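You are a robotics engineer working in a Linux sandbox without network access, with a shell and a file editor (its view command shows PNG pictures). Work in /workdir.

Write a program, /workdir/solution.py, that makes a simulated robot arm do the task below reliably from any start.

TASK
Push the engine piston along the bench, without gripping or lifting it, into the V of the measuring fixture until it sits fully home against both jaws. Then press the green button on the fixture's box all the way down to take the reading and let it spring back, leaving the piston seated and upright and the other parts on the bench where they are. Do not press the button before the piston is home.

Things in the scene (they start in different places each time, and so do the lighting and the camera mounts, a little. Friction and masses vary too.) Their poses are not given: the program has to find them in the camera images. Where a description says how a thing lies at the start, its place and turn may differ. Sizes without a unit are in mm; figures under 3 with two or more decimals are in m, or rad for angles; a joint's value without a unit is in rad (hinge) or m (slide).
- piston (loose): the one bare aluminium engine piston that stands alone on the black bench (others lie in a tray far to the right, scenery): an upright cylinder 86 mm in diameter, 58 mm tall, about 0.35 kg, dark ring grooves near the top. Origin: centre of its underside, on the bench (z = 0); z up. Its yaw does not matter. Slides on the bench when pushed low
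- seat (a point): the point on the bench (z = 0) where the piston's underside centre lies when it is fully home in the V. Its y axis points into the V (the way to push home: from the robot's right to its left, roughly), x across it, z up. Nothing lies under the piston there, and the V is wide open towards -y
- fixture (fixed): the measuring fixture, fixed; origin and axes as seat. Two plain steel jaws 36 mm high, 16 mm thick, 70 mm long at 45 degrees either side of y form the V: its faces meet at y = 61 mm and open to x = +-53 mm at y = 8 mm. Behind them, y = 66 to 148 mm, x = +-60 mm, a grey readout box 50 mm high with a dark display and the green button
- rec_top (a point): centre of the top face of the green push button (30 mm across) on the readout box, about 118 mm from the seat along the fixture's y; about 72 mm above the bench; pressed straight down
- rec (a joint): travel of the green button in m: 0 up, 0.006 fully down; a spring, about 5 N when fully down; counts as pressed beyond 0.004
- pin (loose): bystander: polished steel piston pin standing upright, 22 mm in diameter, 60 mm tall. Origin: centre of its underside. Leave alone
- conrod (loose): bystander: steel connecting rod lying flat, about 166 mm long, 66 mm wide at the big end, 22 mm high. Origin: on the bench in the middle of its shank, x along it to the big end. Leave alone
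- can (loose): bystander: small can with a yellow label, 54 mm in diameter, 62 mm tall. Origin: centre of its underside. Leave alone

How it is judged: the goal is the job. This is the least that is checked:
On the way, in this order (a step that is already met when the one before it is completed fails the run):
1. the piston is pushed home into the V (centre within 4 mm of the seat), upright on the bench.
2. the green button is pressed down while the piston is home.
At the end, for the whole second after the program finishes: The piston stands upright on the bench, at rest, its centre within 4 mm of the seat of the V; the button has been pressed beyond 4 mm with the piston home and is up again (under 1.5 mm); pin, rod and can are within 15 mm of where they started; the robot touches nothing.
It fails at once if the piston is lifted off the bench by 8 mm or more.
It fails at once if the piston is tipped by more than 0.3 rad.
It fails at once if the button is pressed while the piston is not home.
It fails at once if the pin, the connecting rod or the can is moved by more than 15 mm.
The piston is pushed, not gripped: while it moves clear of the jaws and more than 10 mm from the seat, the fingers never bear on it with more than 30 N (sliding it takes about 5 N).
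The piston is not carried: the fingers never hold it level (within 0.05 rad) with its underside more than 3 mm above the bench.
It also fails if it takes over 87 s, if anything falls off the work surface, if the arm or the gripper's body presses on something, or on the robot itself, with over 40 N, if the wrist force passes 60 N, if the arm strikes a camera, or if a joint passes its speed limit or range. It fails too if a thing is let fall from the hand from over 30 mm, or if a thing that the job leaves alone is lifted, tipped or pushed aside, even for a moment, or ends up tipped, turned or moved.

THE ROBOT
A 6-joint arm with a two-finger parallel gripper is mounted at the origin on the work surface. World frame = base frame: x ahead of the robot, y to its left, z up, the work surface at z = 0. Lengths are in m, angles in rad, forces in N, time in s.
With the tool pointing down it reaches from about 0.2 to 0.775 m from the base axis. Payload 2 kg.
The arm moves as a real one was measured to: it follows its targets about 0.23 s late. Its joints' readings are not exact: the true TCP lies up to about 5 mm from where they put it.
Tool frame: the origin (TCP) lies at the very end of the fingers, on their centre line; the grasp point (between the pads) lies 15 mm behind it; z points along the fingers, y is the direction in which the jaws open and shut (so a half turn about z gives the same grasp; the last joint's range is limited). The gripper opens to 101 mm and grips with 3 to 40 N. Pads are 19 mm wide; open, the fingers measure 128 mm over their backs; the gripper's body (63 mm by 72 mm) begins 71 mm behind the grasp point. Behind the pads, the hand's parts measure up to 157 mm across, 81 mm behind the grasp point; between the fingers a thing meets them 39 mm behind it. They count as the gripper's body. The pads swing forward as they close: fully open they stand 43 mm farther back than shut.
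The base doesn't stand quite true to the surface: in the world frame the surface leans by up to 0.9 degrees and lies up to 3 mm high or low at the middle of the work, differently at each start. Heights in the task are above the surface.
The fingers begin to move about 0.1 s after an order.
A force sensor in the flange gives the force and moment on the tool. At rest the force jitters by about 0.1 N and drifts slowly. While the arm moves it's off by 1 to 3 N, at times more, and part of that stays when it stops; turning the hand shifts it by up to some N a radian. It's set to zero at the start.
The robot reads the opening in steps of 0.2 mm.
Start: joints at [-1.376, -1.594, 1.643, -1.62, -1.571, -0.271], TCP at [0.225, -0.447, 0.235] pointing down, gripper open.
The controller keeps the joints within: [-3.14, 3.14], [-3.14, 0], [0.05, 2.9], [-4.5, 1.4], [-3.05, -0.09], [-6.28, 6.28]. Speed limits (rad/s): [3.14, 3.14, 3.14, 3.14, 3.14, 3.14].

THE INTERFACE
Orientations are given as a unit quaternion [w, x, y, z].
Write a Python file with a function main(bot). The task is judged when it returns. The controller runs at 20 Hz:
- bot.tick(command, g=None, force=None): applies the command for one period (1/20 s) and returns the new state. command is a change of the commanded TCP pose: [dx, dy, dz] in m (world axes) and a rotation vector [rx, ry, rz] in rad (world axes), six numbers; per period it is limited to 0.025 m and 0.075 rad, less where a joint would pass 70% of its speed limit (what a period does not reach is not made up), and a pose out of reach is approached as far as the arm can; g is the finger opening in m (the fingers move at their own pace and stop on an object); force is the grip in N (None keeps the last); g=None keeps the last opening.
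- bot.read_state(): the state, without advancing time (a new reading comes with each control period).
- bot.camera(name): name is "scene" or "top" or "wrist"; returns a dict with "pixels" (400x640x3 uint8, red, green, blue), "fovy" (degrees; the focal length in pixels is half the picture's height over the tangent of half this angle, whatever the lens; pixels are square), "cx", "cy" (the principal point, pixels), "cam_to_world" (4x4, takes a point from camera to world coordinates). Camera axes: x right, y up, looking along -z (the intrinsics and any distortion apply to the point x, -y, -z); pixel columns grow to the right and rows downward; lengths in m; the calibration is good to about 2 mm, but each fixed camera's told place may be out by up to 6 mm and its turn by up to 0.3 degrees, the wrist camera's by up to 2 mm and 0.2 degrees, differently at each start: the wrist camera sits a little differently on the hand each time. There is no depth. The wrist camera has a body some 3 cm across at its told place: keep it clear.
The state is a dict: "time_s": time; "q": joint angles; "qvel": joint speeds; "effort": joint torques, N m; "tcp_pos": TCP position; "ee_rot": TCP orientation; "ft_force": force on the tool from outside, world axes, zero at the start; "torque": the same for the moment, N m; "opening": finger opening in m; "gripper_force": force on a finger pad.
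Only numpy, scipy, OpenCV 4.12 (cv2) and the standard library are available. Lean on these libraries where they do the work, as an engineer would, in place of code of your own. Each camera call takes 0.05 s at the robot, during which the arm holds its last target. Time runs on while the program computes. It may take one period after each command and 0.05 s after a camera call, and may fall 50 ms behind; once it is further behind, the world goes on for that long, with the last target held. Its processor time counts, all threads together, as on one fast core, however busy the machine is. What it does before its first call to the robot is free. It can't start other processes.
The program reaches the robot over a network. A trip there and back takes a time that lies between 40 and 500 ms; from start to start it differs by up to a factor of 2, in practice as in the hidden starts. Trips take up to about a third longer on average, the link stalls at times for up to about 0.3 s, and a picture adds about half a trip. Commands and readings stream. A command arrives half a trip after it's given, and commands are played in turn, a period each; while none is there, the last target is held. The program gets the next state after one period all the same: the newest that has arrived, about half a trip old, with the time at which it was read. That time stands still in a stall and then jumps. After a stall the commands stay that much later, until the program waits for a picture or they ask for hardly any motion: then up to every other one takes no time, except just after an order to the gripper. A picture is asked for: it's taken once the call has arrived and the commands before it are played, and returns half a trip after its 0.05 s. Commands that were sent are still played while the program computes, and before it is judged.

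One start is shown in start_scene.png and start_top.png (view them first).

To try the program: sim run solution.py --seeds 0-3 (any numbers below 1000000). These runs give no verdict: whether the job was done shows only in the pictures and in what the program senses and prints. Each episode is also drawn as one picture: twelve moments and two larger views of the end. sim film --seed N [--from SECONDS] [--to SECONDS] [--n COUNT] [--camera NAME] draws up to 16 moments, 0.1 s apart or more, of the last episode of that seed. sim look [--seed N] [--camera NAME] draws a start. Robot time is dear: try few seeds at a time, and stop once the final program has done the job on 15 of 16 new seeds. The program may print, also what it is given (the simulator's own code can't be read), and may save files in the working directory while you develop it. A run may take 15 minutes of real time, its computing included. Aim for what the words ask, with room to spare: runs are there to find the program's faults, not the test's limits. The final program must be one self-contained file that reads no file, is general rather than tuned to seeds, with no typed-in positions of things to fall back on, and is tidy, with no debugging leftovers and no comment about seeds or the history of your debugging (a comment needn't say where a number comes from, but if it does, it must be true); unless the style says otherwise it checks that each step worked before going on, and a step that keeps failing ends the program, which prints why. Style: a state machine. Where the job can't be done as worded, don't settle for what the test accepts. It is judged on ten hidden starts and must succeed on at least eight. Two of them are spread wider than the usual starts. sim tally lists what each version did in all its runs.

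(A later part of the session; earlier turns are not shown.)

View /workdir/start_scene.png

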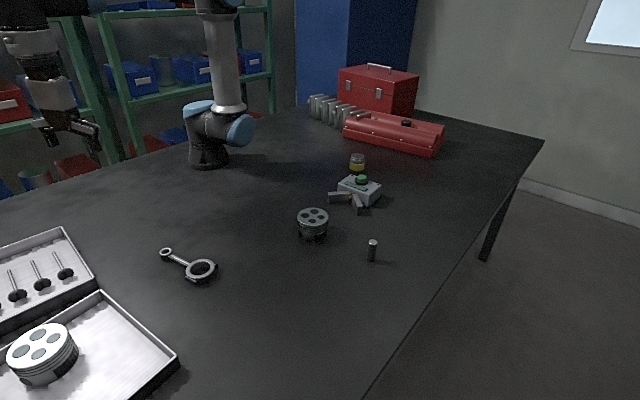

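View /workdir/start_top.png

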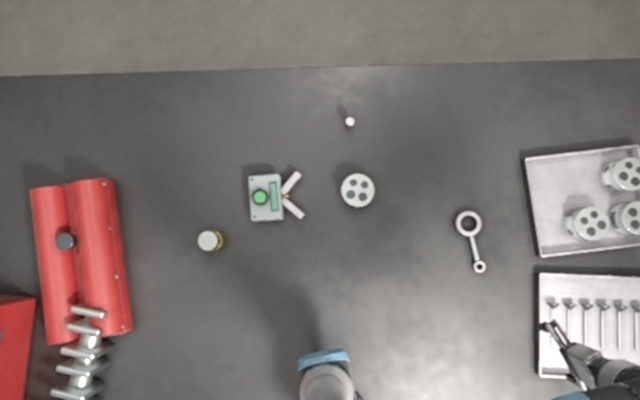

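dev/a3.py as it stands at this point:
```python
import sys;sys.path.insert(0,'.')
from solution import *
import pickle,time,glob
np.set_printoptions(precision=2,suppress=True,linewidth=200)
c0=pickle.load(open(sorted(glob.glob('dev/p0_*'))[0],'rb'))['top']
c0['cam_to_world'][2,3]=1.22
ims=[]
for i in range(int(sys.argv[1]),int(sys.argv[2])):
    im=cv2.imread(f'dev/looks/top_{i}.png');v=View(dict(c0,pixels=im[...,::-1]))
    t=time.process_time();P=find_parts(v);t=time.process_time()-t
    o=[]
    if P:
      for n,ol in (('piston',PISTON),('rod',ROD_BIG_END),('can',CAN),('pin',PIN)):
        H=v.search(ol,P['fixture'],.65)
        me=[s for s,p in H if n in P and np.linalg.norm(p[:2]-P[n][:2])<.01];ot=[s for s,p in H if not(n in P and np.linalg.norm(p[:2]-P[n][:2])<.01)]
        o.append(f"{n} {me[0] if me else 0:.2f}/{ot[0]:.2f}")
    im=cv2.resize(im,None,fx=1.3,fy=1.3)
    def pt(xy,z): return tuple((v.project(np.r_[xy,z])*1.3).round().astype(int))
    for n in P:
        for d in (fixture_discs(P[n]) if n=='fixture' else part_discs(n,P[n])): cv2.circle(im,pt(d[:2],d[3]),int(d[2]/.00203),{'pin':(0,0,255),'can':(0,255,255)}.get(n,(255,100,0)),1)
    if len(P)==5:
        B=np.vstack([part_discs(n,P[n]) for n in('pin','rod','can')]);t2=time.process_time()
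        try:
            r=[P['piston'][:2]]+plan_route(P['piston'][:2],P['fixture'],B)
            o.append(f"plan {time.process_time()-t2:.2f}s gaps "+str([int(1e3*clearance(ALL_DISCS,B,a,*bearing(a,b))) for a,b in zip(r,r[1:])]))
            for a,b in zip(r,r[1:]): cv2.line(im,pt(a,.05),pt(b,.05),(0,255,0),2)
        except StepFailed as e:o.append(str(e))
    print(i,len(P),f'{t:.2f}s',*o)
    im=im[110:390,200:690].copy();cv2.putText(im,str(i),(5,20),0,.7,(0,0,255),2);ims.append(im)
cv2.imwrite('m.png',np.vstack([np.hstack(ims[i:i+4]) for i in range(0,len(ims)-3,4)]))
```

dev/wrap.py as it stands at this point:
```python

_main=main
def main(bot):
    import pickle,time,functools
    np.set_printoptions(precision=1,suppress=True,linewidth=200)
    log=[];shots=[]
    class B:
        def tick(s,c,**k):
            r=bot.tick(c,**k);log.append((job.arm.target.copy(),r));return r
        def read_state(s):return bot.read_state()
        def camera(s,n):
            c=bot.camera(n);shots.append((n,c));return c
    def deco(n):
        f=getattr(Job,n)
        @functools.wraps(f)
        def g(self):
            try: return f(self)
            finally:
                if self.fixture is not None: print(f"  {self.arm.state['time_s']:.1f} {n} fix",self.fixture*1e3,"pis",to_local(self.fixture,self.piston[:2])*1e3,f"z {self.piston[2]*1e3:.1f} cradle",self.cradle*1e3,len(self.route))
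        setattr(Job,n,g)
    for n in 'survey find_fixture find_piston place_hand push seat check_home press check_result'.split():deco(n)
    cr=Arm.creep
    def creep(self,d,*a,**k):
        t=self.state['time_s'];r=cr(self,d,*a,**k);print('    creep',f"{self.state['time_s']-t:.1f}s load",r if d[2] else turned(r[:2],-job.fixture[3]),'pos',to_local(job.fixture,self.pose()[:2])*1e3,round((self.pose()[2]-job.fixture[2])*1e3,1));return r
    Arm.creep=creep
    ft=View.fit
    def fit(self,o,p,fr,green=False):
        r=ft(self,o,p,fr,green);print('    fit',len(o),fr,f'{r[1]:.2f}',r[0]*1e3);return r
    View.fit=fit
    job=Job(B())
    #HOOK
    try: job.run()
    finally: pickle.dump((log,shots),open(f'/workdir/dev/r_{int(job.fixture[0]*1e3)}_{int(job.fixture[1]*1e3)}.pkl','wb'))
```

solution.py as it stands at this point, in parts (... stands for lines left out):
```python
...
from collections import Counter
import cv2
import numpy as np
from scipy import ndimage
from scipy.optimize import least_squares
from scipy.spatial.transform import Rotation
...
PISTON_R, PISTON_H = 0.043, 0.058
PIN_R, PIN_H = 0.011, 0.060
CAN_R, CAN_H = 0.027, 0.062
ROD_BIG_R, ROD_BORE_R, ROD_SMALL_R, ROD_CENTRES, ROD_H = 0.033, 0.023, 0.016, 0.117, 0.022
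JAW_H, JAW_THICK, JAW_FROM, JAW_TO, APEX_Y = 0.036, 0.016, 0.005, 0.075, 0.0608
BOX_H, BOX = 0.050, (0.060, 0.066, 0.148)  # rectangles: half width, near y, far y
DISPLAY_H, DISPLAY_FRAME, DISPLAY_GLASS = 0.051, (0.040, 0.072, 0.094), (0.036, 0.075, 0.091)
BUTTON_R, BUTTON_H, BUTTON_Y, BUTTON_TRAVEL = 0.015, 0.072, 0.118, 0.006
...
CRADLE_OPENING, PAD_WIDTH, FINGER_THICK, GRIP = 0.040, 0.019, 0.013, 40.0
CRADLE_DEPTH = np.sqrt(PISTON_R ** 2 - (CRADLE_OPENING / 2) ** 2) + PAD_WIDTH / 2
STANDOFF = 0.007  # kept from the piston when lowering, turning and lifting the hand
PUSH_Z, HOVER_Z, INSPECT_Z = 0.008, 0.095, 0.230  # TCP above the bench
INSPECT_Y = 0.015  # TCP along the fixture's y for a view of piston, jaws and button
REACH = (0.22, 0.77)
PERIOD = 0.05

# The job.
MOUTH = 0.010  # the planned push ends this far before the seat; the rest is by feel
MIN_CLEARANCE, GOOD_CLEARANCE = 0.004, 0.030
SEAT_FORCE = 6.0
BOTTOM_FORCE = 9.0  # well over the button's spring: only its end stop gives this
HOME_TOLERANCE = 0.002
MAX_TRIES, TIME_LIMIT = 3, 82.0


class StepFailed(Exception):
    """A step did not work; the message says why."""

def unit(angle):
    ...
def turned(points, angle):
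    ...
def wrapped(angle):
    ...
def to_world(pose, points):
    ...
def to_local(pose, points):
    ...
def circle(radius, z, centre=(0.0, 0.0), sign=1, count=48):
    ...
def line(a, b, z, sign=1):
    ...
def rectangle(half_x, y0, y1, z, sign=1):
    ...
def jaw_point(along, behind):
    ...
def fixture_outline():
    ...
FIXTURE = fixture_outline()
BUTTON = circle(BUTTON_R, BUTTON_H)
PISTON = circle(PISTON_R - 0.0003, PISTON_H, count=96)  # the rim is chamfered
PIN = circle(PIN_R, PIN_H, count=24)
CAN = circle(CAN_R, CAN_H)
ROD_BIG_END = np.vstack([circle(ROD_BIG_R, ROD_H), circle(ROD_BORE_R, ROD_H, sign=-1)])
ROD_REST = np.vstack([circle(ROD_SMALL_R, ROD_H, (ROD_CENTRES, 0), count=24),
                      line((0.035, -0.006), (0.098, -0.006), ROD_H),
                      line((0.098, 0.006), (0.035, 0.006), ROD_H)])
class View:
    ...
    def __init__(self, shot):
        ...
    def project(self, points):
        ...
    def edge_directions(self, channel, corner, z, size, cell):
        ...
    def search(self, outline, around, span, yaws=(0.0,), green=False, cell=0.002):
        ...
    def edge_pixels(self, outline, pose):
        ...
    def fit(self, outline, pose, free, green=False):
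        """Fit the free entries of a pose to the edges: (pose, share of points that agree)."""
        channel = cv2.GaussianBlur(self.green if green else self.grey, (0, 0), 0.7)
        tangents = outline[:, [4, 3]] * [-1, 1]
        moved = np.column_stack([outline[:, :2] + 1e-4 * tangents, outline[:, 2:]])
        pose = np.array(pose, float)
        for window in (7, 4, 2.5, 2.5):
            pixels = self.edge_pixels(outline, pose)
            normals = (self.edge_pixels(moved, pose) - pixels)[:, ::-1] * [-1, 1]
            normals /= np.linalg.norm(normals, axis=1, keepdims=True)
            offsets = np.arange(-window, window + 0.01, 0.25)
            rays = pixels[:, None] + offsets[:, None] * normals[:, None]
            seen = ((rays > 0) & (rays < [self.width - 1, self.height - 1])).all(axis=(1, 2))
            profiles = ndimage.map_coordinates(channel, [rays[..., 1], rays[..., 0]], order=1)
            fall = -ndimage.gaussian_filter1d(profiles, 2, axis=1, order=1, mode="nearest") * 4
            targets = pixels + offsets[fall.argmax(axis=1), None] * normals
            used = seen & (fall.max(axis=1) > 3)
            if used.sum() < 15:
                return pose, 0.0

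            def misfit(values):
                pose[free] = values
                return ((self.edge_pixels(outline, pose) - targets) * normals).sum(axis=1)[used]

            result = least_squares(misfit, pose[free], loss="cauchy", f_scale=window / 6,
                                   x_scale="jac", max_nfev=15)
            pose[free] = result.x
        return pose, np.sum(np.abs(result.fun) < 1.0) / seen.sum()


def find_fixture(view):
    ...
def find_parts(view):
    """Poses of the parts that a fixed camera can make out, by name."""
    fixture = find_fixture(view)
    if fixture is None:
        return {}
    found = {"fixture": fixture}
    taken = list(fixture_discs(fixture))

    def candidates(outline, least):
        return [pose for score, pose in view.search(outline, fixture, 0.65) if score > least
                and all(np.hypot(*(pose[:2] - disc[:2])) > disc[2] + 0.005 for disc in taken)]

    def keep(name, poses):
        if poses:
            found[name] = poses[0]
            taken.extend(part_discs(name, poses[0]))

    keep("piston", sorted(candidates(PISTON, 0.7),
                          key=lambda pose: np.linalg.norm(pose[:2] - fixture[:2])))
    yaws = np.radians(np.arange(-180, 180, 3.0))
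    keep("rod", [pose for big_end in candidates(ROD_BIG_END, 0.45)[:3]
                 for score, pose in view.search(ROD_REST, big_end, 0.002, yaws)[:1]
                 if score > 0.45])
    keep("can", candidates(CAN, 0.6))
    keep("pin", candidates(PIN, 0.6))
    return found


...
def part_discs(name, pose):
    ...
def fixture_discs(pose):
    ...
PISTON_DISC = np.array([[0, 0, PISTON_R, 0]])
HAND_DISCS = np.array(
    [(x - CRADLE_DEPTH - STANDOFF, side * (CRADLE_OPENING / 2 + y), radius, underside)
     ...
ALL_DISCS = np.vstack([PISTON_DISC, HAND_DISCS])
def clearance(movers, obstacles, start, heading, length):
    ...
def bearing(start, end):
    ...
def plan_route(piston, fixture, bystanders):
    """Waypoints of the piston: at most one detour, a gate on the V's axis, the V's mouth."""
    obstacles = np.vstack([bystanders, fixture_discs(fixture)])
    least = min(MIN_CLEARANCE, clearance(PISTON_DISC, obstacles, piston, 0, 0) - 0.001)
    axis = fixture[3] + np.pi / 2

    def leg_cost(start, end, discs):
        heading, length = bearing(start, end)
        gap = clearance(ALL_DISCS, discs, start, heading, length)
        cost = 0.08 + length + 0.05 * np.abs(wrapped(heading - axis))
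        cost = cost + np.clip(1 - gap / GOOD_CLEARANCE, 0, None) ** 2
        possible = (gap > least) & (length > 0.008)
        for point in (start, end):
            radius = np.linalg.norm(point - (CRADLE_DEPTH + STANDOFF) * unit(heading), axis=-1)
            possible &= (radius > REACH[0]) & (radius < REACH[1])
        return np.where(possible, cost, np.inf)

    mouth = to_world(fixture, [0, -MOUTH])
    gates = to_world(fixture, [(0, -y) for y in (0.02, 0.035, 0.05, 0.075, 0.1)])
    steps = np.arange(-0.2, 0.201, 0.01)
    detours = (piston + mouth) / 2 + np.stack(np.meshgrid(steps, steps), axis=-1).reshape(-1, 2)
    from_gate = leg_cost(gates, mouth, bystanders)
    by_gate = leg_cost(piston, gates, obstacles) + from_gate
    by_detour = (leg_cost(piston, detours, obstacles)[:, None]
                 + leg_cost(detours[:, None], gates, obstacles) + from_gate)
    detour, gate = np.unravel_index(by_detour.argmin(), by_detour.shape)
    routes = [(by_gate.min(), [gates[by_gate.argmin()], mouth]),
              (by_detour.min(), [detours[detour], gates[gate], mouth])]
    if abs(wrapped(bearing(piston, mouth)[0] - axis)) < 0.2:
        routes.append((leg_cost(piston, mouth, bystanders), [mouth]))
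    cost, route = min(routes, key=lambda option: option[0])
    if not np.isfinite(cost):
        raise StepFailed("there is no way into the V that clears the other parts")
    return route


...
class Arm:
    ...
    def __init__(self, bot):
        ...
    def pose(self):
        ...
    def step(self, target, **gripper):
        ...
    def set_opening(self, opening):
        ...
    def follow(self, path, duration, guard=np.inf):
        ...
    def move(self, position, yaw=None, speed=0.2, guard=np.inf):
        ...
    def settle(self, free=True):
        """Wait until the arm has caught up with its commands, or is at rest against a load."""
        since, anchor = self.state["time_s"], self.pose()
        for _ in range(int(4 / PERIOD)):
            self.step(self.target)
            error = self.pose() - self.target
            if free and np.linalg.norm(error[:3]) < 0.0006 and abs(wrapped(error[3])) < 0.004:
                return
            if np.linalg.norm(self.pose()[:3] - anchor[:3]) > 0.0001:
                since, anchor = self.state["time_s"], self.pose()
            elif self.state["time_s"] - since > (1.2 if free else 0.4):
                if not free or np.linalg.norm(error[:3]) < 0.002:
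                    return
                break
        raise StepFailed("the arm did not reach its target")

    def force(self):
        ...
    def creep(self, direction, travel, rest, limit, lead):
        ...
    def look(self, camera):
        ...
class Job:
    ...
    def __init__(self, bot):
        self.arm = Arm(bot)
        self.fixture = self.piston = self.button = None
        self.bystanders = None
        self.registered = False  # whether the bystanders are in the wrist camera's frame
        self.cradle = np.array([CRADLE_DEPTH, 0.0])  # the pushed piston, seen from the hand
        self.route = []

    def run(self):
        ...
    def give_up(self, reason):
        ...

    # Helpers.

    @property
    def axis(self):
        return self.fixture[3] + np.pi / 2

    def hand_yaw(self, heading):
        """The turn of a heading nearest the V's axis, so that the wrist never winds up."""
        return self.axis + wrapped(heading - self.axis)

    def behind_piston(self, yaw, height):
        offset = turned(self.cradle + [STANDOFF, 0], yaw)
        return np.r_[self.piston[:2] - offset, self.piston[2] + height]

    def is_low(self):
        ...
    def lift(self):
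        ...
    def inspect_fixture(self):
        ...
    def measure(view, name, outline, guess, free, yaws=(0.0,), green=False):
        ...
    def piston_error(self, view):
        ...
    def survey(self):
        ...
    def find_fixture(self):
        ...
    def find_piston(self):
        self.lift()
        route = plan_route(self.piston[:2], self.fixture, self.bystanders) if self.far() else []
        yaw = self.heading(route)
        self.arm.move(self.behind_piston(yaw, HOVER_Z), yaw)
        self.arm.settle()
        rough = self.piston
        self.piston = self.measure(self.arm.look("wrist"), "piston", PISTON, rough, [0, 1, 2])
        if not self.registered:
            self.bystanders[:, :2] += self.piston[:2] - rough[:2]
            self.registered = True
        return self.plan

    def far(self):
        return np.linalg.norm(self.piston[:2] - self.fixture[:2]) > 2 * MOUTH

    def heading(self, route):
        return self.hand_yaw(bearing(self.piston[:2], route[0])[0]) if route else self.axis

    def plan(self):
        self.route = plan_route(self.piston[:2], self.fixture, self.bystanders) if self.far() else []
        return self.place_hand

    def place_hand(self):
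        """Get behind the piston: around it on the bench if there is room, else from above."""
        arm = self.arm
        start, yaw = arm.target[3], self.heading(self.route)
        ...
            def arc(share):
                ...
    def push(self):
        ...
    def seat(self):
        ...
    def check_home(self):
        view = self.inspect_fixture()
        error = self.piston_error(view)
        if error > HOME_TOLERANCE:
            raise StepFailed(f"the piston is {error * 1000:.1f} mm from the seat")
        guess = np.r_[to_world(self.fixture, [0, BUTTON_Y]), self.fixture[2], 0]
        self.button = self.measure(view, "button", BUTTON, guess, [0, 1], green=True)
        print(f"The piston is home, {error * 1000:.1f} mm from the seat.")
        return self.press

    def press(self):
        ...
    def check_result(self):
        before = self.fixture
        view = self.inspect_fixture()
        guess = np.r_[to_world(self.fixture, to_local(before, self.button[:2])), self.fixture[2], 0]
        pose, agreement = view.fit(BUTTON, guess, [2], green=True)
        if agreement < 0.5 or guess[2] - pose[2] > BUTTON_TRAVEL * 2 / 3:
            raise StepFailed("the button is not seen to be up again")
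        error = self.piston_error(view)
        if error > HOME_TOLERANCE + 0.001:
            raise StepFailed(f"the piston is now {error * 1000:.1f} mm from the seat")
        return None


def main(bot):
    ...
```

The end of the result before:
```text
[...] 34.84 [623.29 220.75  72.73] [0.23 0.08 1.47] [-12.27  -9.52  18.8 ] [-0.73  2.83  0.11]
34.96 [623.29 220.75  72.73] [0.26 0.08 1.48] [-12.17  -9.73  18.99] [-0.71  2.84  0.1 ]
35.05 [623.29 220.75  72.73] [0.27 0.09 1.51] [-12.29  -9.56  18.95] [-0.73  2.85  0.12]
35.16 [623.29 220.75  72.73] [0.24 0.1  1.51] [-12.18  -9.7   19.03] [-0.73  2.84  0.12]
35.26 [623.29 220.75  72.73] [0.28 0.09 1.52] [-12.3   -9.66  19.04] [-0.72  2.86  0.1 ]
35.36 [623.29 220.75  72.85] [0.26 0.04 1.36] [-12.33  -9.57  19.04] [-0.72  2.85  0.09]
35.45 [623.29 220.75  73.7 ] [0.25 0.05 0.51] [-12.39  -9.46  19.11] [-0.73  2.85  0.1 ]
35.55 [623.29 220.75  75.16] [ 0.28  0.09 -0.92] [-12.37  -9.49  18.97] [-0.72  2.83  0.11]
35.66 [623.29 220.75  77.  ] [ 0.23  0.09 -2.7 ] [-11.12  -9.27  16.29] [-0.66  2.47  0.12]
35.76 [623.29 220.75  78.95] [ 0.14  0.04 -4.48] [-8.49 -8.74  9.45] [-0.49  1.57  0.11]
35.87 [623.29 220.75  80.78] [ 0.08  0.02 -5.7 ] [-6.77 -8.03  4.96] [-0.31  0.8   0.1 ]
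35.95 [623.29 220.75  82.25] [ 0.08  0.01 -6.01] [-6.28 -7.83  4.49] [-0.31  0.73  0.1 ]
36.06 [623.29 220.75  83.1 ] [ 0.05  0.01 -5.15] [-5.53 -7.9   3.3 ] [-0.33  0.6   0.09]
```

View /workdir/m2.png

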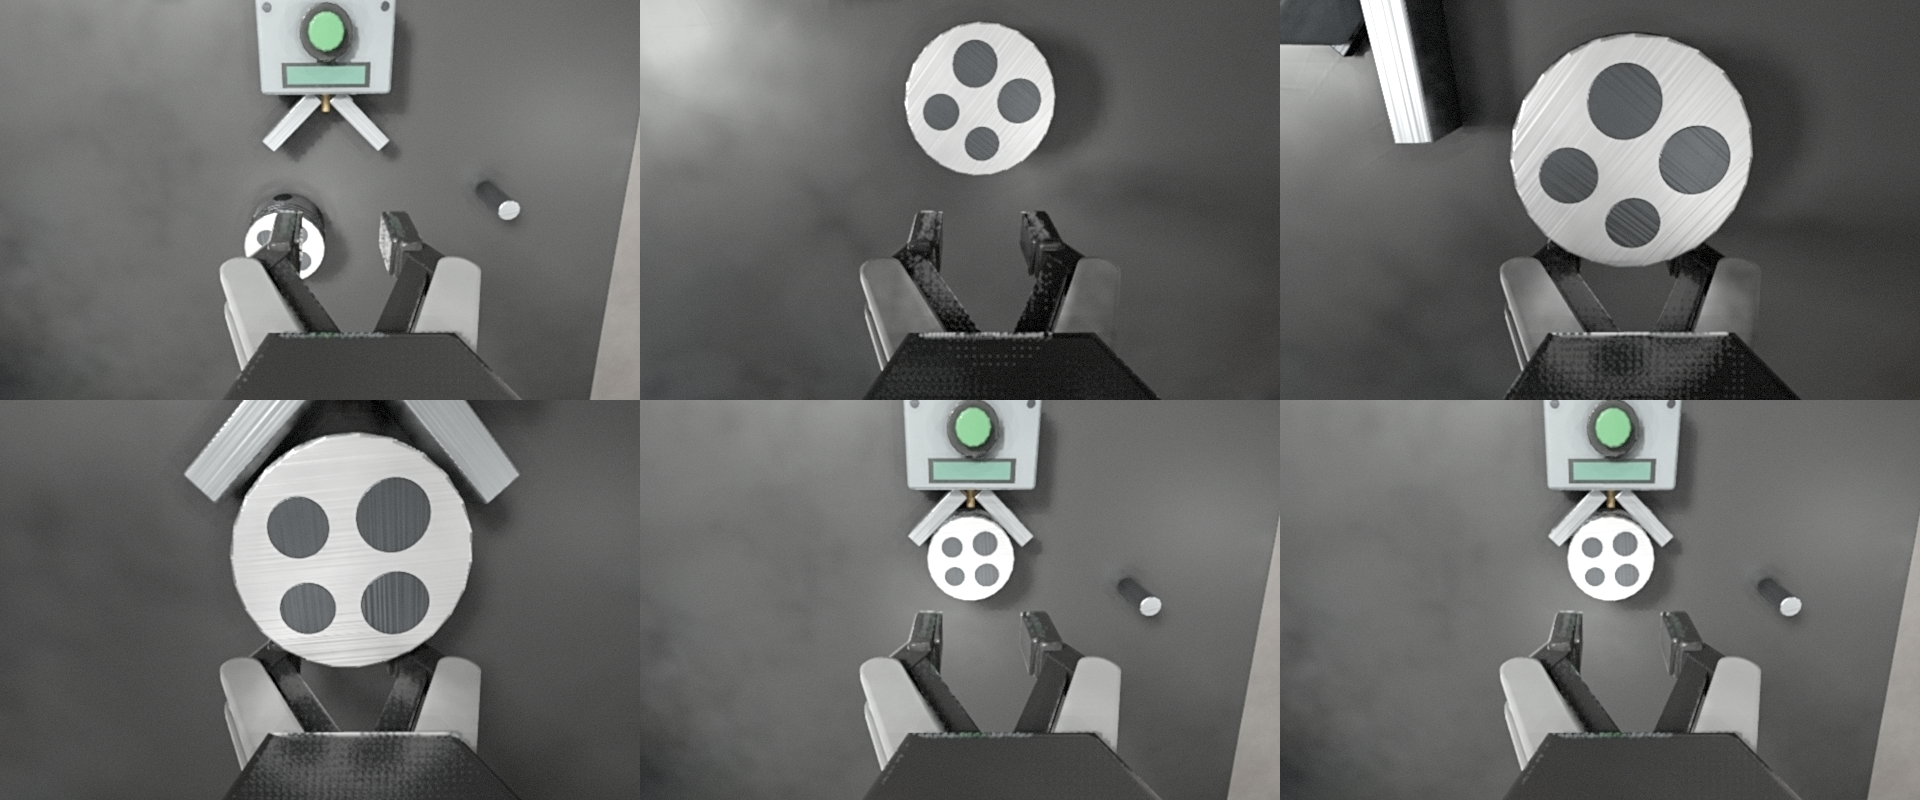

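```bash
cd /workdir; cat > dev/a5.py <<'E'
import sys;sys.path.insert(0,'.')
from solution import *
import pickle,glob
np.set_printoptions(precision=2,suppress=True,linewidth=200)
def rep(v,P,ref=None):
    D=np.vstack([fixture_discs(P['fixture'])]+[part_discs(n,P[n]) for n in P if n!='fixture']);o=[]
    for n,ol in (('piston',PISTON),('rod',ROD_BIG_END),('can',CAN),('pin',PIN)):
        H=v.search(ol,P['fixture'],.65)
        me=[s for s,p in H if n in P and np.linalg.norm(p[:2]-P[n][:2])<.01]
        ot=[(s,p) for s,p in H if (np.hypot(*(D[:,:2]-p[:2]).T)>D[:,2]+.005).all()]
        o.append(f"{n} {me[0] if me else 0:.2f}/{ot[0][0]:.2f}{ot[0][1][:2]}")
    return ' '.join(o)
fs=sorted(glob.glob('dev/p0_*'))
for f in fs:
    d=pickle.load(open(f,'rb'));A=find_parts(View(d['top']));v=View(d['scene']);B=find_parts(v)
    print({n:(B[n]-A[n])*1e3 for n in B}); 
    if B:print(rep(v,B))
c0=pickle.load(open(fs[0],'rb'))['top'];c0['cam_to_world'][2,3]=1.22
for i in range(0,60,2):
    v=View(dict(c0,pixels=cv2.imread(f'dev/looks/top_{i}.png')[...,::-1]));print(i,rep(v,find_parts(v)))
E
python3 dev/a5.py
```

```text
{'fixture': array([-15.23,  13.02,   0.  ,   7.44]), 'piston': array([-13.23,   9.02,   0.  ,   0.  ]), 'rod': array([-9.23, -0.98,  0.  ,  0.  ]), 'can': array([-21.23,  21.02,   0.  ,   0.  ]), 'pin': array([-11.23,   9.02,   0.  ,   0.  ])}
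piston 0.87/0.62[0.25 0.74] rod 0.97/0.34[0.42 0.71] can 0.93/0.65[0.24 0.73] pin 0.97/0.80[0.61 0.14]
{'fixture': array([  8.52, -15.65,   0.  ,  -0.74]), 'piston': array([  6.52, -11.65,   0.  ,   0.  ]), 'rod': array([ 10.52, -17.65,   0.  , -52.36]), 'can': array([  4.52, -11.65,   0.  ,   0.  ]), 'pin': array([ 10.52, -17.65,   0.  ,   0.  ])}
piston 0.92/0.57[0.28 0.7 ] rod 0.99/0.44[0.41 0.35] can 0.94/0.81[0.2  0.66] pin 0.98/0.83[0.44 0.55]
0 piston 0.99/0.63[0.6  0.69] rod 0.98/0.44[0.26 0.71] can 0.98/0.68[0.22 0.66] pin 0.97/0.79[0.29 0.7 ]
2 piston 0.99/0.56[0.14 0.07] rod 0.97/0.49[0.28 0.71] can 0.98/0.71[0.49 0.72] pin 0.97/0.80[0.1  0.75]
4 piston 0.99/0.56[0.16 0.64] rod 0.98/0.42[ 0.1  -0.56] can 0.97/0.69[ 0.14 -0.54] pin 0.98/0.86[0.23 0.62]
6 piston 0.99/0.56[0.35 0.62] rod 0.98/0.36[ 0.28 -0.56] can 0.98/0.71[0.23 0.64] pin 0.98/0.80[0.22 0.64]
8 piston 0.99/0.52[0.27 0.74] rod 0.99/0.54[0.29 0.72] can 0.98/0.71[0.24 0.66] pin 0.98/0.84[0.13 0.68]
10 piston 0.99/0.58[0.64 0.67] rod 0.96/0.44[0.1  0.74] can 0.98/0.61[0.18 0.67] pin 0.98/0.78[0.33 0.62]
12 piston 0.99/0.59[ 0.32 -0.55] rod 0.98/0.61[0.27 0.7 ] can 0.98/0.75[0.21 0.65] pin 0.97/0.79[0.23 0.7 ]
14 piston 0.99/0.85[ 0.49 -0.66] rod 0.99/0.38[ 0.13 -0.65] can 0.98/0.65[ 0.17 -0.52] pin 0.99/0.77[0.32 0.62]
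16 piston 0.99/0.53[0.24 0.68] rod 0.98/0.48[0.25 0.66] can 0.93/0.65[0.21 0.6 ] pin 0.97/0.79[0.2 0.6]
18 piston 0.99/0.57[0.27 0.65] rod 0.98/0.44[0.21 0.67] can 0.95/0.65[ 0.16 -0.53] pin 0.98/0.83[0.27 0.61]
20 piston 0.99/0.53[0.6  0.78] rod 0.98/0.46[0.28 0.7 ] can 0.97/0.76[0.24 0.65] pin 0.98/0.91[0.23 0.64]
22 piston 0.98/0.54[0.22 0.66] rod 0.98/0.53[0.27 0.68] can 0.98/0.76[0.2  0.62] pin 0.98/0.81[0.21 0.63]
24 piston 0.99/0.58[0.13 0.69] rod 0.96/0.47[0.28 0.68] can 0.98/0.73[0.21 0.63] pin 0.98/0.80[0.17 0.7 ]
26 piston 0.99/0.90[ 0.48 -0.66] rod 0.98/0.38[ 0.22 -0.55] can 0.97/0.68[ 0.16 -0.52] pin 0.98/0.78[0.19 0.64]
28 piston 0.99/0.52[0.6  0.61] rod 0.98/0.43[0.27 0.67] can 0.98/0.71[0.2  0.61] pin 0.98/0.82[0.28 0.59]
30 piston 0.98/0.62[ 0.33 -0.57] rod 0.98/0.56[0.24 0.69] can 0.97/0.69[0.17 0.63] pin 0.98/0.84[0.2  0.68]
32 piston 0.99/0.57[0.6  0.68] rod 0.96/0.46[0.27 0.69] can 0.75/0.68[ 0.29 -0.57] pin 0.98/0.80[0.15 0.71]
34 piston 0.99/0.54[0.6  0.74] rod 0.98/0.48[0.29 0.69] can 0.98/0.73[0.22 0.64] pin 0.98/0.79[0.23 0.64]
36 piston 0.99/0.53[ 0.45 -0.54] rod 0.98/0.42[0.27 0.68] can 0.98/0.72[0.21 0.67] pin 0.98/0.81[0.25 0.65]
38 piston 0.99/0.53[0.15 0.66] rod 0.98/0.41[0.19 0.66] can 0.98/0.73[0.24 0.62] pin 0.98/0.79[ 0.16 -0.02]
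40 piston 0.99/0.60[0.58 0.64] rod 0.98/0.43[0.25 0.66] can 0.90/0.59[0.31 0.58] pin 0.98/0.80[0.14 0.68]
42 piston 0.98/0.51[0.12 0.02] rod 0.98/0.41[ 0.23 -0.53] can 0.98/0.61[ 0.16 -0.51] pin 0.97/0.81[0.27 0.65]
44 piston 0.99/0.55[0.58 0.67] rod 0.97/0.50[0.25 0.68] can 0.98/0.75[0.18 0.62] pin 0.98/0.81[0.2  0.63]
46 piston 0.99/0.93[ 0.52 -0.67] rod 0.98/0.40[ 0.26 -0.56] can 0.97/0.59[ 0.19 -0.54] pin 0.98/0.73[0.18 0.07]
48 piston 0.99/0.56[0.15 0.05] rod 0.97/0.37[ 0.64 -0.58] can 0.98/0.71[0.23 0.64] pin 0.98/0.79[0.33 0.67]
50 piston 0.98/0.64[ 0.47 -0.57] rod 0.99/0.36[0.26 0.66] can 0.97/0.67[0.23 0.64] pin 0.98/0.77[0.29 0.62]
52 piston 0.98/0.55[ 0.46 -0.55] rod 0.98/0.41[0.24 0.65] can 0.94/0.70[ 0.16 -0.52] pin 0.97/0.80[0.2  0.64]
54 piston 0.99/0.59[0.16 0.65] rod 0.97/0.41[0.28 0.69] can 0.97/0.70[0.24 0.63] pin 0.98/0.78[0.23 0.63]
56 piston 0.99/0.59[0.59 0.66] rod 0.98/0.44[0.15 0.68] can 0.98/0.65[0.23 0.62] pin 0.98/0.78[0.19 0.68]
58 piston 0.98/0.57[0.22 0.65] rod 0.98/0.40[0.16 0.67] can 0.97/0.68[ 0.12 -0.56] pin 0.98/0.80[0.29 0.58]
```

```bash
cd /workdir; python3 - <<'E'
s=open('solution.py').read()
def R(a,b):
    global s
    assert s.count(a)==1,a
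    s=s.replace(a,b)
R("fixture, 0.65)","fixture, 0.8)")
R('''    keep("piston", sorted(candidates(PISTON, 0.7),
                          key=lambda pose: np.linalg.norm(pose[:2] - fixture[:2])))
''','''    pistons = [pose for pose in candidates(PISTON, 0.75) if np.hypot(*pose[:2]) < REACH[1]]
    keep("piston", sorted(pistons, key=lambda pose: np.linalg.norm(pose[:2] - fixture[:2])))
''')
R("candidates(ROD_BIG_END, 0.45)","candidates(ROD_BIG_END, 0.7)")
R("CAN, 0.6)","CAN, 0.84)");R("PIN, 0.6)","PIN, 0.92)")
R("(1.2 if free else 0.4)","(1.5 if free else 0.8)")
R("HOME_TOLERANCE = 0.002","HOME_TOLERANCE = 0.0025")
R("self.fixture = self.piston = self.button = None\n        self.bystanders = None","self.fixture = self.piston = self.button = self.bystanders = None\n        self.rise_before = None  # of the button, before it is pressed")
R('''    # States.
''','''    def button_rise(self, view):
        """How much higher than nominal the button looks above the fixture."""
        pose, agreement = view.fit(BUTTON, self.button, [2], green=True)
        if agreement < 0.5:
            raise StepFailed("the wrist camera cannot make out the button")
        return pose[2] - self.fixture[2]

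    # States.
''')
R('''[0, 1], green=True)
''','''[0, 1], green=True)
        self.rise_before = self.button_rise(view)
''')
a=s.index("        before = self.fixture\n");b=s.index("        error = self.piston_error(view)\n        if error > HOME_TOLERANCE + ")
s=s[:a]+'''        view = self.inspect_fixture()
        if self.rise_before - self.button_rise(view) > BUTTON_TRAVEL / 2:
            raise StepFailed("the button has not come back up")
'''+s[b:]
R("HOME_TOLERANCE + 0.001","HOME_TOLERANCE + 0.0005")
# route helper
R('''        route = plan_route(self.piston[:2], self.fixture, self.bystanders) if self.far() else []
        yaw = self.heading(route)
''','''        yaw = self.heading(plan_route(self.piston[:2], self.fixture, self.bystanders))
''')
h='''    def far(self):
        return np.linalg.norm(self.piston[:2] - self.fixture[:2]) > 2 * MOUTH

    def heading(self, route):
        return self.hand_yaw(bearing(self.piston[:2], route[0])[0]) if route else self.axis

'''
R(h,"")
R('''    def hand_yaw(self, heading):
        """The turn of a heading nearest the V's axis, so that the wrist never winds up."""
        return self.axis + wrapped(heading - self.axis)
''','''    def heading(self, route):
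        """The hand's yaw for the next leg, kept within half a turn of the V's axis."""
        if not route:
            return self.axis
        return self.axis + wrapped(bearing(self.piston[:2], route[0])[0] - self.axis)
''')
R(" if self.far() else []","")
R('''the V's mouth."""
''','''the V's mouth."""
    if np.linalg.norm(piston - fixture[:2]) < 2 * MOUTH:
        return []
''')
open('solution.py','w').write(s)
w=open('dev/wrap.py').read()
w=w.replace("    try: job.run()\n","""    try:
        home=job.arm.target.copy();job.run();print('TIME',job.arm.state['time_s'])
        View.fit=ft
        job.arm.move(home[:3],speed=.35);job.arm.settle();v1=job.arm.look('top');v0=View(shots[0][1]);A=find_parts(v0);Bp=find_parts(v1)
        for n,o in (('pin',PIN),('can',CAN),('rod',ROD_BIG_END)):
            if n in A: print(n,'moved',(v1.fit(o,A[n],[0,1])[0]-v0.fit(o,A[n],[0,1])[0])[:2]*1e3,end=' ')
        print('top piston in fixture',to_local(Bp['fixture'],v1.fit(PISTON,Bp['piston'],[0,1])[0][:2])*1e3)
""").replace("r=ft(self,o,p,fr,green);print(","r=ft(self,o,p,fr,green);(r[1]<.85 or fr==[2]) and print(")
open('dev/wrap.py','w').write(w)
E
cat solution.py dev/wrap.py > dev/t.py; for s in 16 47 50 21; do sim run dev/t.py --seeds $s; done
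```

```text
seed 16: ran (52.17 s, 2.41 s of it while the program computed)
  peaks (forces smoothed over 0.04 s; joint_speed as a share of its limit): {'wrist_N': 24.88, 'joint_speed': 0.36}
  printed:
        fit 262 [0, 1, 3] 0.82 [529.  122.7   0.   39.8]
      0.2 survey fix [529.  122.7   0.   39.8] pis [ -82.4 -361. ] z 0.0 cradle [47.6  0. ] 0
      5.4 find_fixture fix [531.9 127.8   4.5  45.9] pis [ -84.6 -360.5] z 4.5 cradle [47.6  0. ] 0
      9.1 find_piston fix [531.9 127.8   4.5  45.9] pis [ -84.2 -359.4] z 8.0 cradle [47.6  0. ] 0
      12.0 place_hand fix [531.9 127.8   4.5  45.9] pis [ -84.2 -359.4] z 8.0 cradle [47.6  0. ] 2
        fit 96 [0, 1, 2] 0.75 [533.2  92.7   7.3   0. ]
      20.6 push fix [531.9 127.8   4.5  45.9] pis [ -0.3 -35.2] z 7.3 cradle [47.5  0.4] 1
      22.4 place_hand fix [531.9 127.8   4.5  45.9] pis [ -0.3 -35.2] z 7.3 cradle [47.5  0.4] 1
        fit 96 [0, 1, 2] 0.81 [532.6 117.7   7.3   0. ]
      24.3 push fix [531.9 127.8   4.5  45.9] pis [  0.2 -10.2] z 7.3 cradle [47.6  0.3] 0
        creep 4.6s load [  0.7 -16. ] pos [  0.1 -46.9] 9.0
      29.4 seat fix [531.9 127.8   4.5  45.9] pis [0.4 0.7] z 7.3 cradle [47.6  0.3] 0
        fit 48 [0, 1] 0.81 [526.8 245.6   4.4   0. ]
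        fit 48 [2] 0.88 [526.8 245.6   1.4   0. ]
    The piston is home, 1.1 mm from the seat.
      33.1 check_home fix [532.  127.8   4.4  46.6] pis [-0.1 -1.1] z 4.4 cradle [47.6  0.3] 0
        creep 6.4s load [-9.1 -2.7 22.2] pos [  0.5 117.9] 66.3
    The button is at its stop, pressed with 22 N.
      43.4 press fix [532.  127.8   4.4  46.6] pis [-0.1 -1.1] z 4.4 cradle [47.6  0.3] 0
        fit 48 [2] 0.94 [526.8 245.6   0.6   0. ]
      46.1 check_result fix [532.1 127.7   4.1  46.9] pis [-0.1 -1. ] z 4.1 cradle [47.6  0.3] 0
    Done: the piston is home and the reading is taken.
    TIME 46.15
    pin moved [-0.1 -0. ] can moved [-0.3  0.1] rod moved [0.  0.1] top piston in fixture [ 0.4 -0.8]
seed 16 drawn, picture: /workdir/pics/film_5_16.png
1 run
seed 47: ran (49.17 s, 2.63 s of it while the program computed)
  peaks (forces smoothed over 0.04 s; joint_speed as a share of its limit): {'wrist_N': 21.21, 'joint_speed': 0.34}
  printed:
        fit 262 [0, 1, 3] 0.77 [ 597.5  134.4    0.  -449.2]
      0.2 survey fix [ 597.5  134.4    0.  -449.2] pis [ 207.7 -173. ] z 0.0 cradle [47.6  0. ] 0
      5.6 find_fixture fix [ 592.6  128.2   -1.7 -445.3] pis [ 207.  -173.8] z -1.7 cradle [47.6  0. ] 0
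      8.7 find_piston fix [ 592.6  128.2   -1.7 -445.3] pis [ 204.7 -174.3] z 1.7 cradle [47.6  0. ] 0
      11.5 place_hand fix [ 592.6  128.2   -1.7 -445.3] pis [ 204.7 -174.3] z 1.7 cradle [47.6  0. ] 2
        fit 96 [0, 1, 2] 0.76 [570.6  83.6   0.1   0. ]
      17.9 push fix [ 592.6  128.2   -1.7 -445.3] pis [ -0.6 -49.7] z 0.1 cradle [48.5  0.1] 1
      20.8 place_hand fix [ 592.6  128.2   -1.7 -445.3] pis [ -0.6 -49.7] z 0.1 cradle [48.5  0.1] 1
      22.8 push fix [ 592.6  128.2   -1.7 -445.3] pis [-0.2 -9.7] z 0.7 cradle [49.   0.4] 0
        creep 4.7s load [ -4.9 -16.5] pos [ -0.4 -47.9] 8.3
      28.1 seat fix [ 592.6  128.2   -1.7 -445.3] pis [-0.  1.] z 0.7 cradle [49.   0.4] 0
        fit 48 [2] 1.00 [643.5 235.4  -4.5   0. ]
    The piston is home, 0.6 mm from the seat.
      31.7 check_home fix [ 592.6  128.2   -1.5 -444.2] pis [-0.3 -0.5] z -1.5 cradle [49.   0.4] 0
        creep 5.0s load [-8.4 -2.  17.8] pos [  0.1 118.7] 68.6
    The button is at its stop, pressed with 18 N.
      40.5 press fix [ 592.6  128.2   -1.5 -444.2] pis [-0.3 -0.5] z -1.5 cradle [49.   0.4] 0
        fit 48 [2] 0.96 [643.5 235.4  -5.5   0. ]
      43.0 check_result fix [ 592.7  128.1   -1.9 -444.1] pis [-0.3 -0.3] z -1.9 cradle [49.   0.4] 0
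    Done: the piston is home and the reading is taken.
    TIME 42.975
    pin moved [-0.1  0. ] can moved [0. 0.] rod moved [ 0.1 -0. ] top piston in fixture [-0.3 -2.8]
seed 47 drawn, picture: /workdir/pics/film_6_47.png
1 run
seed 50: ran (53.02 s, 2.58 s of it while the program computed)
  peaks (forces smoothed over 0.04 s; joint_speed as a share of its limit): {'wrist_N': 21.24, 'joint_speed': 0.31}
  printed:
        fit 262 [0, 1, 3] 0.80 [613.7  16.8   0.  217.4]
      0.2 survey fix [613.7  16.8   0.  217.4] pis [-173.7  -53.8] z 0.0 cradle [47.6  0. ] 0
      5.5 find_fixture fix [620.2  25.4   1.3 218.6] pis [-173.8  -53.6] z 1.3 cradle [47.6  0. ] 0
      8.7 find_piston fix [620.2  25.4   1.3 218.6] pis [-174.5  -57.1] z 1.3 cradle [47.6  0. ] 0
      11.7 place_hand fix [620.2  25.4   1.3 218.6] pis [-174.5  -57.1] z 1.3 cradle [47.6  0. ] 2
        fit 96 [0, 1, 2] 0.71 [637.  -48.8   1.4   0. ]
      16.7 push fix [620.2  25.4   1.3 218.6] pis [  0.3 -76.2] z 1.4 cradle [48.1 -1.1] 1
      20.4 place_hand fix [620.2  25.4   1.3 218.6] pis [  0.3 -76.2] z 1.4 cradle [48.1 -1.1] 1
      23.1 push fix [620.2  25.4   1.3 218.6] pis [  0. -10.] z 2.3 cradle [48.3 -1.1] 0
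        creep 4.4s load [  5.6 -12.5] pos [ -0.3 -48.2] 8.7
        creep 1.0s load [ -0.9 -12.4] pos [  0.  -48.2] 8.5
      30.9 seat fix [620.2  25.4   1.3 218.6] pis [1.  0.1] z 2.3 cradle [48.3 -1.1] 0
        fit 48 [2] 1.00 [594.9 140.4  -2.3   0. ]
    The piston is home, 0.6 mm from the seat.
      34.6 check_home fix [620.2  25.4   1.2 218.9] pis [ 0.  -0.6] z 1.2 cradle [48.3 -1.1] 0
        creep 5.8s load [-7.7 -0.2 20.1] pos [  0.5 117.8] 67.3
    The button is at its stop, pressed with 20 N.
      44.2 press fix [620.2  25.4   1.2 218.9] pis [ 0.  -0.6] z 1.2 cradle [48.3 -1.1] 0
        fit 48 [2] 1.00 [594.9 140.4  -3.3   0. ]
      46.8 check_result fix [620.2  25.3   0.9 218.9] pis [ 0.1 -0.6] z 0.9 cradle [48.3 -1.1] 0
    Done: the piston is home and the reading is taken.
    TIME 46.8417
    pin moved [ 0.2 -0.1] can moved [-0.2  0.1] rod moved [ 0. -0.] top piston in fixture [ 0.9 -0.6]
seed 50 drawn, picture: /workdir/pics/film_7_50.png
1 run
seed 21: ran (40.95 s, 2.58 s of it while the program computed)
  peaks (forces smoothed over 0.04 s; joint_speed as a share of its limit): {'wrist_N': 23.95, 'joint_speed': 0.33}
  printed:
        fit 262 [0, 1, 3] 0.83 [ 558.4   29.3    0.  -177.4]
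      0.2 survey fix [ 558.4   29.3    0.  -177.4] pis [  3.3 -52.2] z 0.0 cradle [47.6  0. ] 0
      5.4 find_fixture fix [ 553.8   24.6    2.8 -171.9] pis [  3.  -52.3] z 2.8 cradle [47.6  0. ] 0
      7.8 find_piston fix [ 553.8   24.6    2.8 -171.9] pis [  2.1 -52.8] z 5.6 cradle [47.6  0. ] 0
      10.8 place_hand fix [ 553.8   24.6    2.8 -171.9] pis [  2.1 -52.8] z 5.6 cradle [47.6  0. ] 1
        fit 96 [0, 1, 2] 0.78 [552.7  15.5   5.6   0. ]
      13.2 push fix [ 553.8   24.6    2.8 -171.9] pis [ 0.5 -9.1] z 5.6 cradle [48.6 -0.4] 0
        creep 4.7s load [ -1.  -16.6] pos [  2.1 -48.8] 8.7
      18.4 seat fix [ 553.8   24.6    2.8 -171.9] pis [ 0.3 -0.2] z 5.6 cradle [48.6 -0.4] 0
        fit 48 [2] 1.00 [574.2 141.4   0.1   0. ]
    The piston is home, 1.1 mm from the seat.
      22.1 check_home fix [ 553.9   24.7    3.  -170.6] pis [-0.2 -1.1] z 3.0 cradle [48.6 -0.4] 0
        creep 6.1s load [-8.9 -1.6 21.7] pos [  0.5 118.4] 67.2
    The button is at its stop, pressed with 22 N.
      32.1 press fix [ 553.9   24.7    3.  -170.6] pis [-0.2 -1.1] z 3.0 cradle [48.6 -0.4] 0
        fit 48 [2] 1.00 [574.2 141.4  -0.2   0. ]
      34.9 check_result fix [ 553.9   24.6    3.  -170.3] pis [-0.2 -1.1] z 3.0 cradle [48.6 -0.4] 0
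    Done: the piston is home and the reading is taken.
    TIME 34.8583
    pin moved [0. 0.] can moved [ 0.1 -0.1] rod moved [0.  0.1] top piston in fixture [ 0.1 -2.2]
seed 21 drawn, picture: /workdir/pics/film_8_21.png
1 run
```

```bash
cd /workdir; python3 - <<'E'
s=open('solution.py').read()
def R(a,b):
    global s
    assert s.count(a)==1,a
    s=s.replace(a,b)
R("1e-4 * tangents","0.001 * tangents")
R('''            normals /= np.linalg.norm(normals, axis=1, keepdims=True)
''','''            per_mm = np.linalg.norm(normals, axis=1)
            normals /= per_mm[:, None]
''')
R("np.sum(np.abs(result.fun) < 1.0) / seen.sum()","np.sum(np.abs(result.fun) < np.maximum(1, 0.8 * per_mm[used])) / seen.sum()")
open('solution.py','w').write(s)
w=open('dev/wrap.py').read()
open('dev/wrap_fault.py','w').write(w.replace("    #HOOK\n","""    ff=Job.find_fixture
    def find_fixture(self):
        r=ff(self);self.fixture[:2]=to_world(self.fixture,[0.007,0]);return r
    Job.find_fixture=find_fixture
    cam=B.camera
    def camera(s,n):
        c=cam(s,n)
        if n=='top' and len(shots)==1:
            c=dict(c,pixels=c['pixels'].copy());c['pixels'][100:150,300:400]=255
        return c
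    B.camera=camera
    se=Job.seat;cnt=[0]
    def seat(self):
        cnt[0]+=1
        if cnt[0]==1 and self.arm.state['time_s']>0 and SKIP: return self.check_home
        return se(self)
    Job.seat=seat
"""))
E
(cat solution.py dev/wrap_fault.py; echo "SKIP=False") > dev/t.py; sim run dev/t.py --seeds 9; (cat solution.py dev/wrap_fault.py; echo "SKIP=True") > dev/t.py; sim run dev/t.py --seeds 57
```

```text
seed 9: ran (67.49 s, 4.55 s of it while the program computed)
  peaks (forces smoothed over 0.04 s; joint_speed as a share of its limit): {'wrist_N': 23.31, 'joint_speed': 0.33}
  printed:
        fit 262 [0, 1, 3] 0.83 [616.7  75.3   0.  404.1]
    survey failed: cannot find: pin
        fit 262 [0, 1, 3] 0.81 [616.7  75.4   0.  404.4]
      2.6 survey fix [616.7  75.4   0.  404.4] pis [  -0.2 -132.6] z 0.0 cradle [47.6  0. ] 0
      7.9 find_fixture fix [610.7  74.7   0.8 413. ] pis [  -1.3 -132.6] z 0.8 cradle [47.6  0. ] 0
      10.4 find_piston fix [617.1  77.5   0.8 413. ] pis [  -8.1 -134.1] z 3.3 cradle [47.6  0. ] 0
      13.3 place_hand fix [617.1  77.5   0.8 413. ] pis [  -8.1 -134.1] z 3.3 cradle [47.6  0. ] 1
      17.4 push fix [617.1  77.5   0.8 413. ] pis [ 1.1 -9.6] z 3.2 cradle [48.4 -0.9] 0
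        creep 2.7s load [ -6.4 -11.5] pos [ -4.8 -54.6] 8.4
        creep 1.0s load [-4.2 -7.4] pos [ -5.6 -54.1] 8.4
        creep 1.8s load [ -6.1 -10.2] pos [ -6.5 -52.9] 8.4
        creep 1.0s load [-4.4 -7.4] pos [ -7.3 -52.5] 8.4
      31.6 seat fix [617.1  77.5   0.8 413. ] pis [-3.8 -3.8] z 3.2 cradle [48.4 -0.9] 0
      35.2 check_home fix [610.7  74.7   0.5 413.6] pis [ 3.  -3.7] z 0.5 cradle [48.4 -0.9] 0
    check_home failed: the piston is 4.8 mm from the seat
      37.3 find_piston fix [610.7  74.7   0.5 413.6] pis [ 2.9 -3.6] z 3.1 cradle [48.4 -0.9] 0
      40.1 place_hand fix [610.7  74.7   0.5 413.6] pis [ 2.9 -3.6] z 3.1 cradle [48.4 -0.9] 0
        creep 4.7s load [  1.8 -13.6] pos [ -0.9 -48.9] 11.0
      45.9 seat fix [610.7  74.7   0.5 413.6] pis [ 0.  -0.5] z 3.1 cradle [48.4 -0.9] 0
        fit 48 [2] 1.00 [563.2 183.4  -3.2   0. ]
    The piston is home, 0.9 mm from the seat.
      49.5 check_home fix [610.7  74.7   0.5 413.2] pis [ 0.1 -0.9] z 0.5 cradle [48.4 -0.9] 0
        creep 5.5s load [-8.5 -1.1 21.2] pos [  0.5 118.5] 67.3
    The button is at its stop, pressed with 21 N.
      58.9 press fix [610.7  74.7   0.5 413.2] pis [ 0.1 -0.9] z 0.5 cradle [48.4 -0.9] 0
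        fit 48 [2] 1.00 [563.2 183.4  -4.1   0. ]
      61.4 check_result fix [610.8  74.6   0.3 413.2] pis [-0.  -0.8] z 0.3 cradle [48.4 -0.9] 0
    Done: the piston is home and the reading is taken.
    TIME 61.4
    pin moved [-0.2  0.2] can moved [ 0.  -0.1] rod moved [-0. -0.] top piston in fixture [ 0.3 -2.3]
seed 9 drawn, picture: /workdir/pics/film_9_9.png
1 run
seed 57: ran (70.31 s, 3.43 s of it while the program computed)
  peaks (forces smoothed over 0.04 s; joint_speed as a share of its limit): {'wrist_N': 18.64, 'joint_speed': 0.36}
  printed:
        fit 262 [0, 1, 3] 0.81 [ 616.5  155.2    0.  -408.9]
        fit 262 [0, 1, 3] 0.72 [ 615.6  148.     0.  -402.5]
      1.2 survey fix [ 616.5  155.2    0.  -408.9] pis [ 115.5 -392.4] z 0.0 cradle [47.6  0. ] 0
      7.0 find_fixture fix [ 615.3  155.3    4.5 -402.3] pis [ 113.  -393.2] z 4.5 cradle [47.6  0. ] 0
      10.5 find_piston fix [ 621.7  152.5    4.5 -402.3] pis [ 105.4 -396.5] z 3.9 cradle [47.6  0. ] 0
      13.5 place_hand fix [ 621.7  152.5    4.5 -402.3] pis [ 105.4 -396.5] z 3.9 cradle [47.6  0. ] 3
      15.6 push fix [ 621.7  152.5    4.5 -402.3] pis [  62.2 -382.8] z 4.1 cradle [49.6  0.2] 2
      18.5 place_hand fix [ 621.7  152.5    4.5 -402.3] pis [  62.2 -382.8] z 4.1 cradle [49.6  0.2] 2
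      27.2 push fix [ 621.7  152.5    4.5 -402.3] pis [  0.3 -50.4] z 5.9 cradle [49.3  0.2] 1
      28.9 place_hand fix [ 621.7  152.5    4.5 -402.3] pis [  0.3 -50.4] z 5.9 cradle [49.3  0.2] 1
      31.1 push fix [ 621.7  152.5    4.5 -402.3] pis [  0.2 -10.1] z 6.4 cradle [49.4  0.2] 0
      34.8 check_home fix [ 615.2  155.3    4.1 -401.7] pis [  6.5 -11.2] z 4.1 cradle [49.4  0.2] 0
    check_home failed: the piston is 12.9 mm from the seat
      36.9 find_piston fix [ 615.2  155.3    4.1 -401.7] pis [  6.8 -10. ] z 6.0 cradle [49.4  0.2] 0
      39.7 place_hand fix [ 615.2  155.3    4.1 -401.7] pis [  6.8 -10. ] z 6.0 cradle [49.4  0.2] 0
        creep 7.3s load [ -3.1 -17.1] pos [  0.7 -48.5] 10.0
      48.5 seat fix [ 615.2  155.3    4.1 -401.7] pis [0.6 0.9] z 6.0 cradle [49.4  0.2] 0
        fit 48 [2] 1.00 [661.4 264.    1.3   0. ]
    The piston is home, 0.8 mm from the seat.
      52.1 check_home fix [ 615.1  155.4    4.2 -403.1] pis [ 0.  -0.8] z 4.2 cradle [49.4  0.2] 0
        creep 5.6s load [-6.9 -2.3 15.4] pos [  0.2 118.3] 67.7
    The button is at its stop, pressed with 15 N.
      61.5 press fix [ 615.1  155.4    4.2 -403.1] pis [ 0.  -0.8] z 4.2 cradle [49.4  0.2] 0
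        fit 48 [2] 1.00 [661.4 264.    1.    0. ]
      64.0 check_result fix [ 615.2  155.3    3.8 -402.4] pis [ 0.2 -0.9] z 3.8 cradle [49.4  0.2] 0
    Done: the piston is home and the reading is taken.
    TIME 64.025
    pin moved [ 0.  -0.2] can moved [ 0. -0.] rod moved [0.1 0.1] top piston in fixture [ 0.1 -1.4]
seed 57 drawn, picture: /workdir/pics/film_10_57.png
1 run
```

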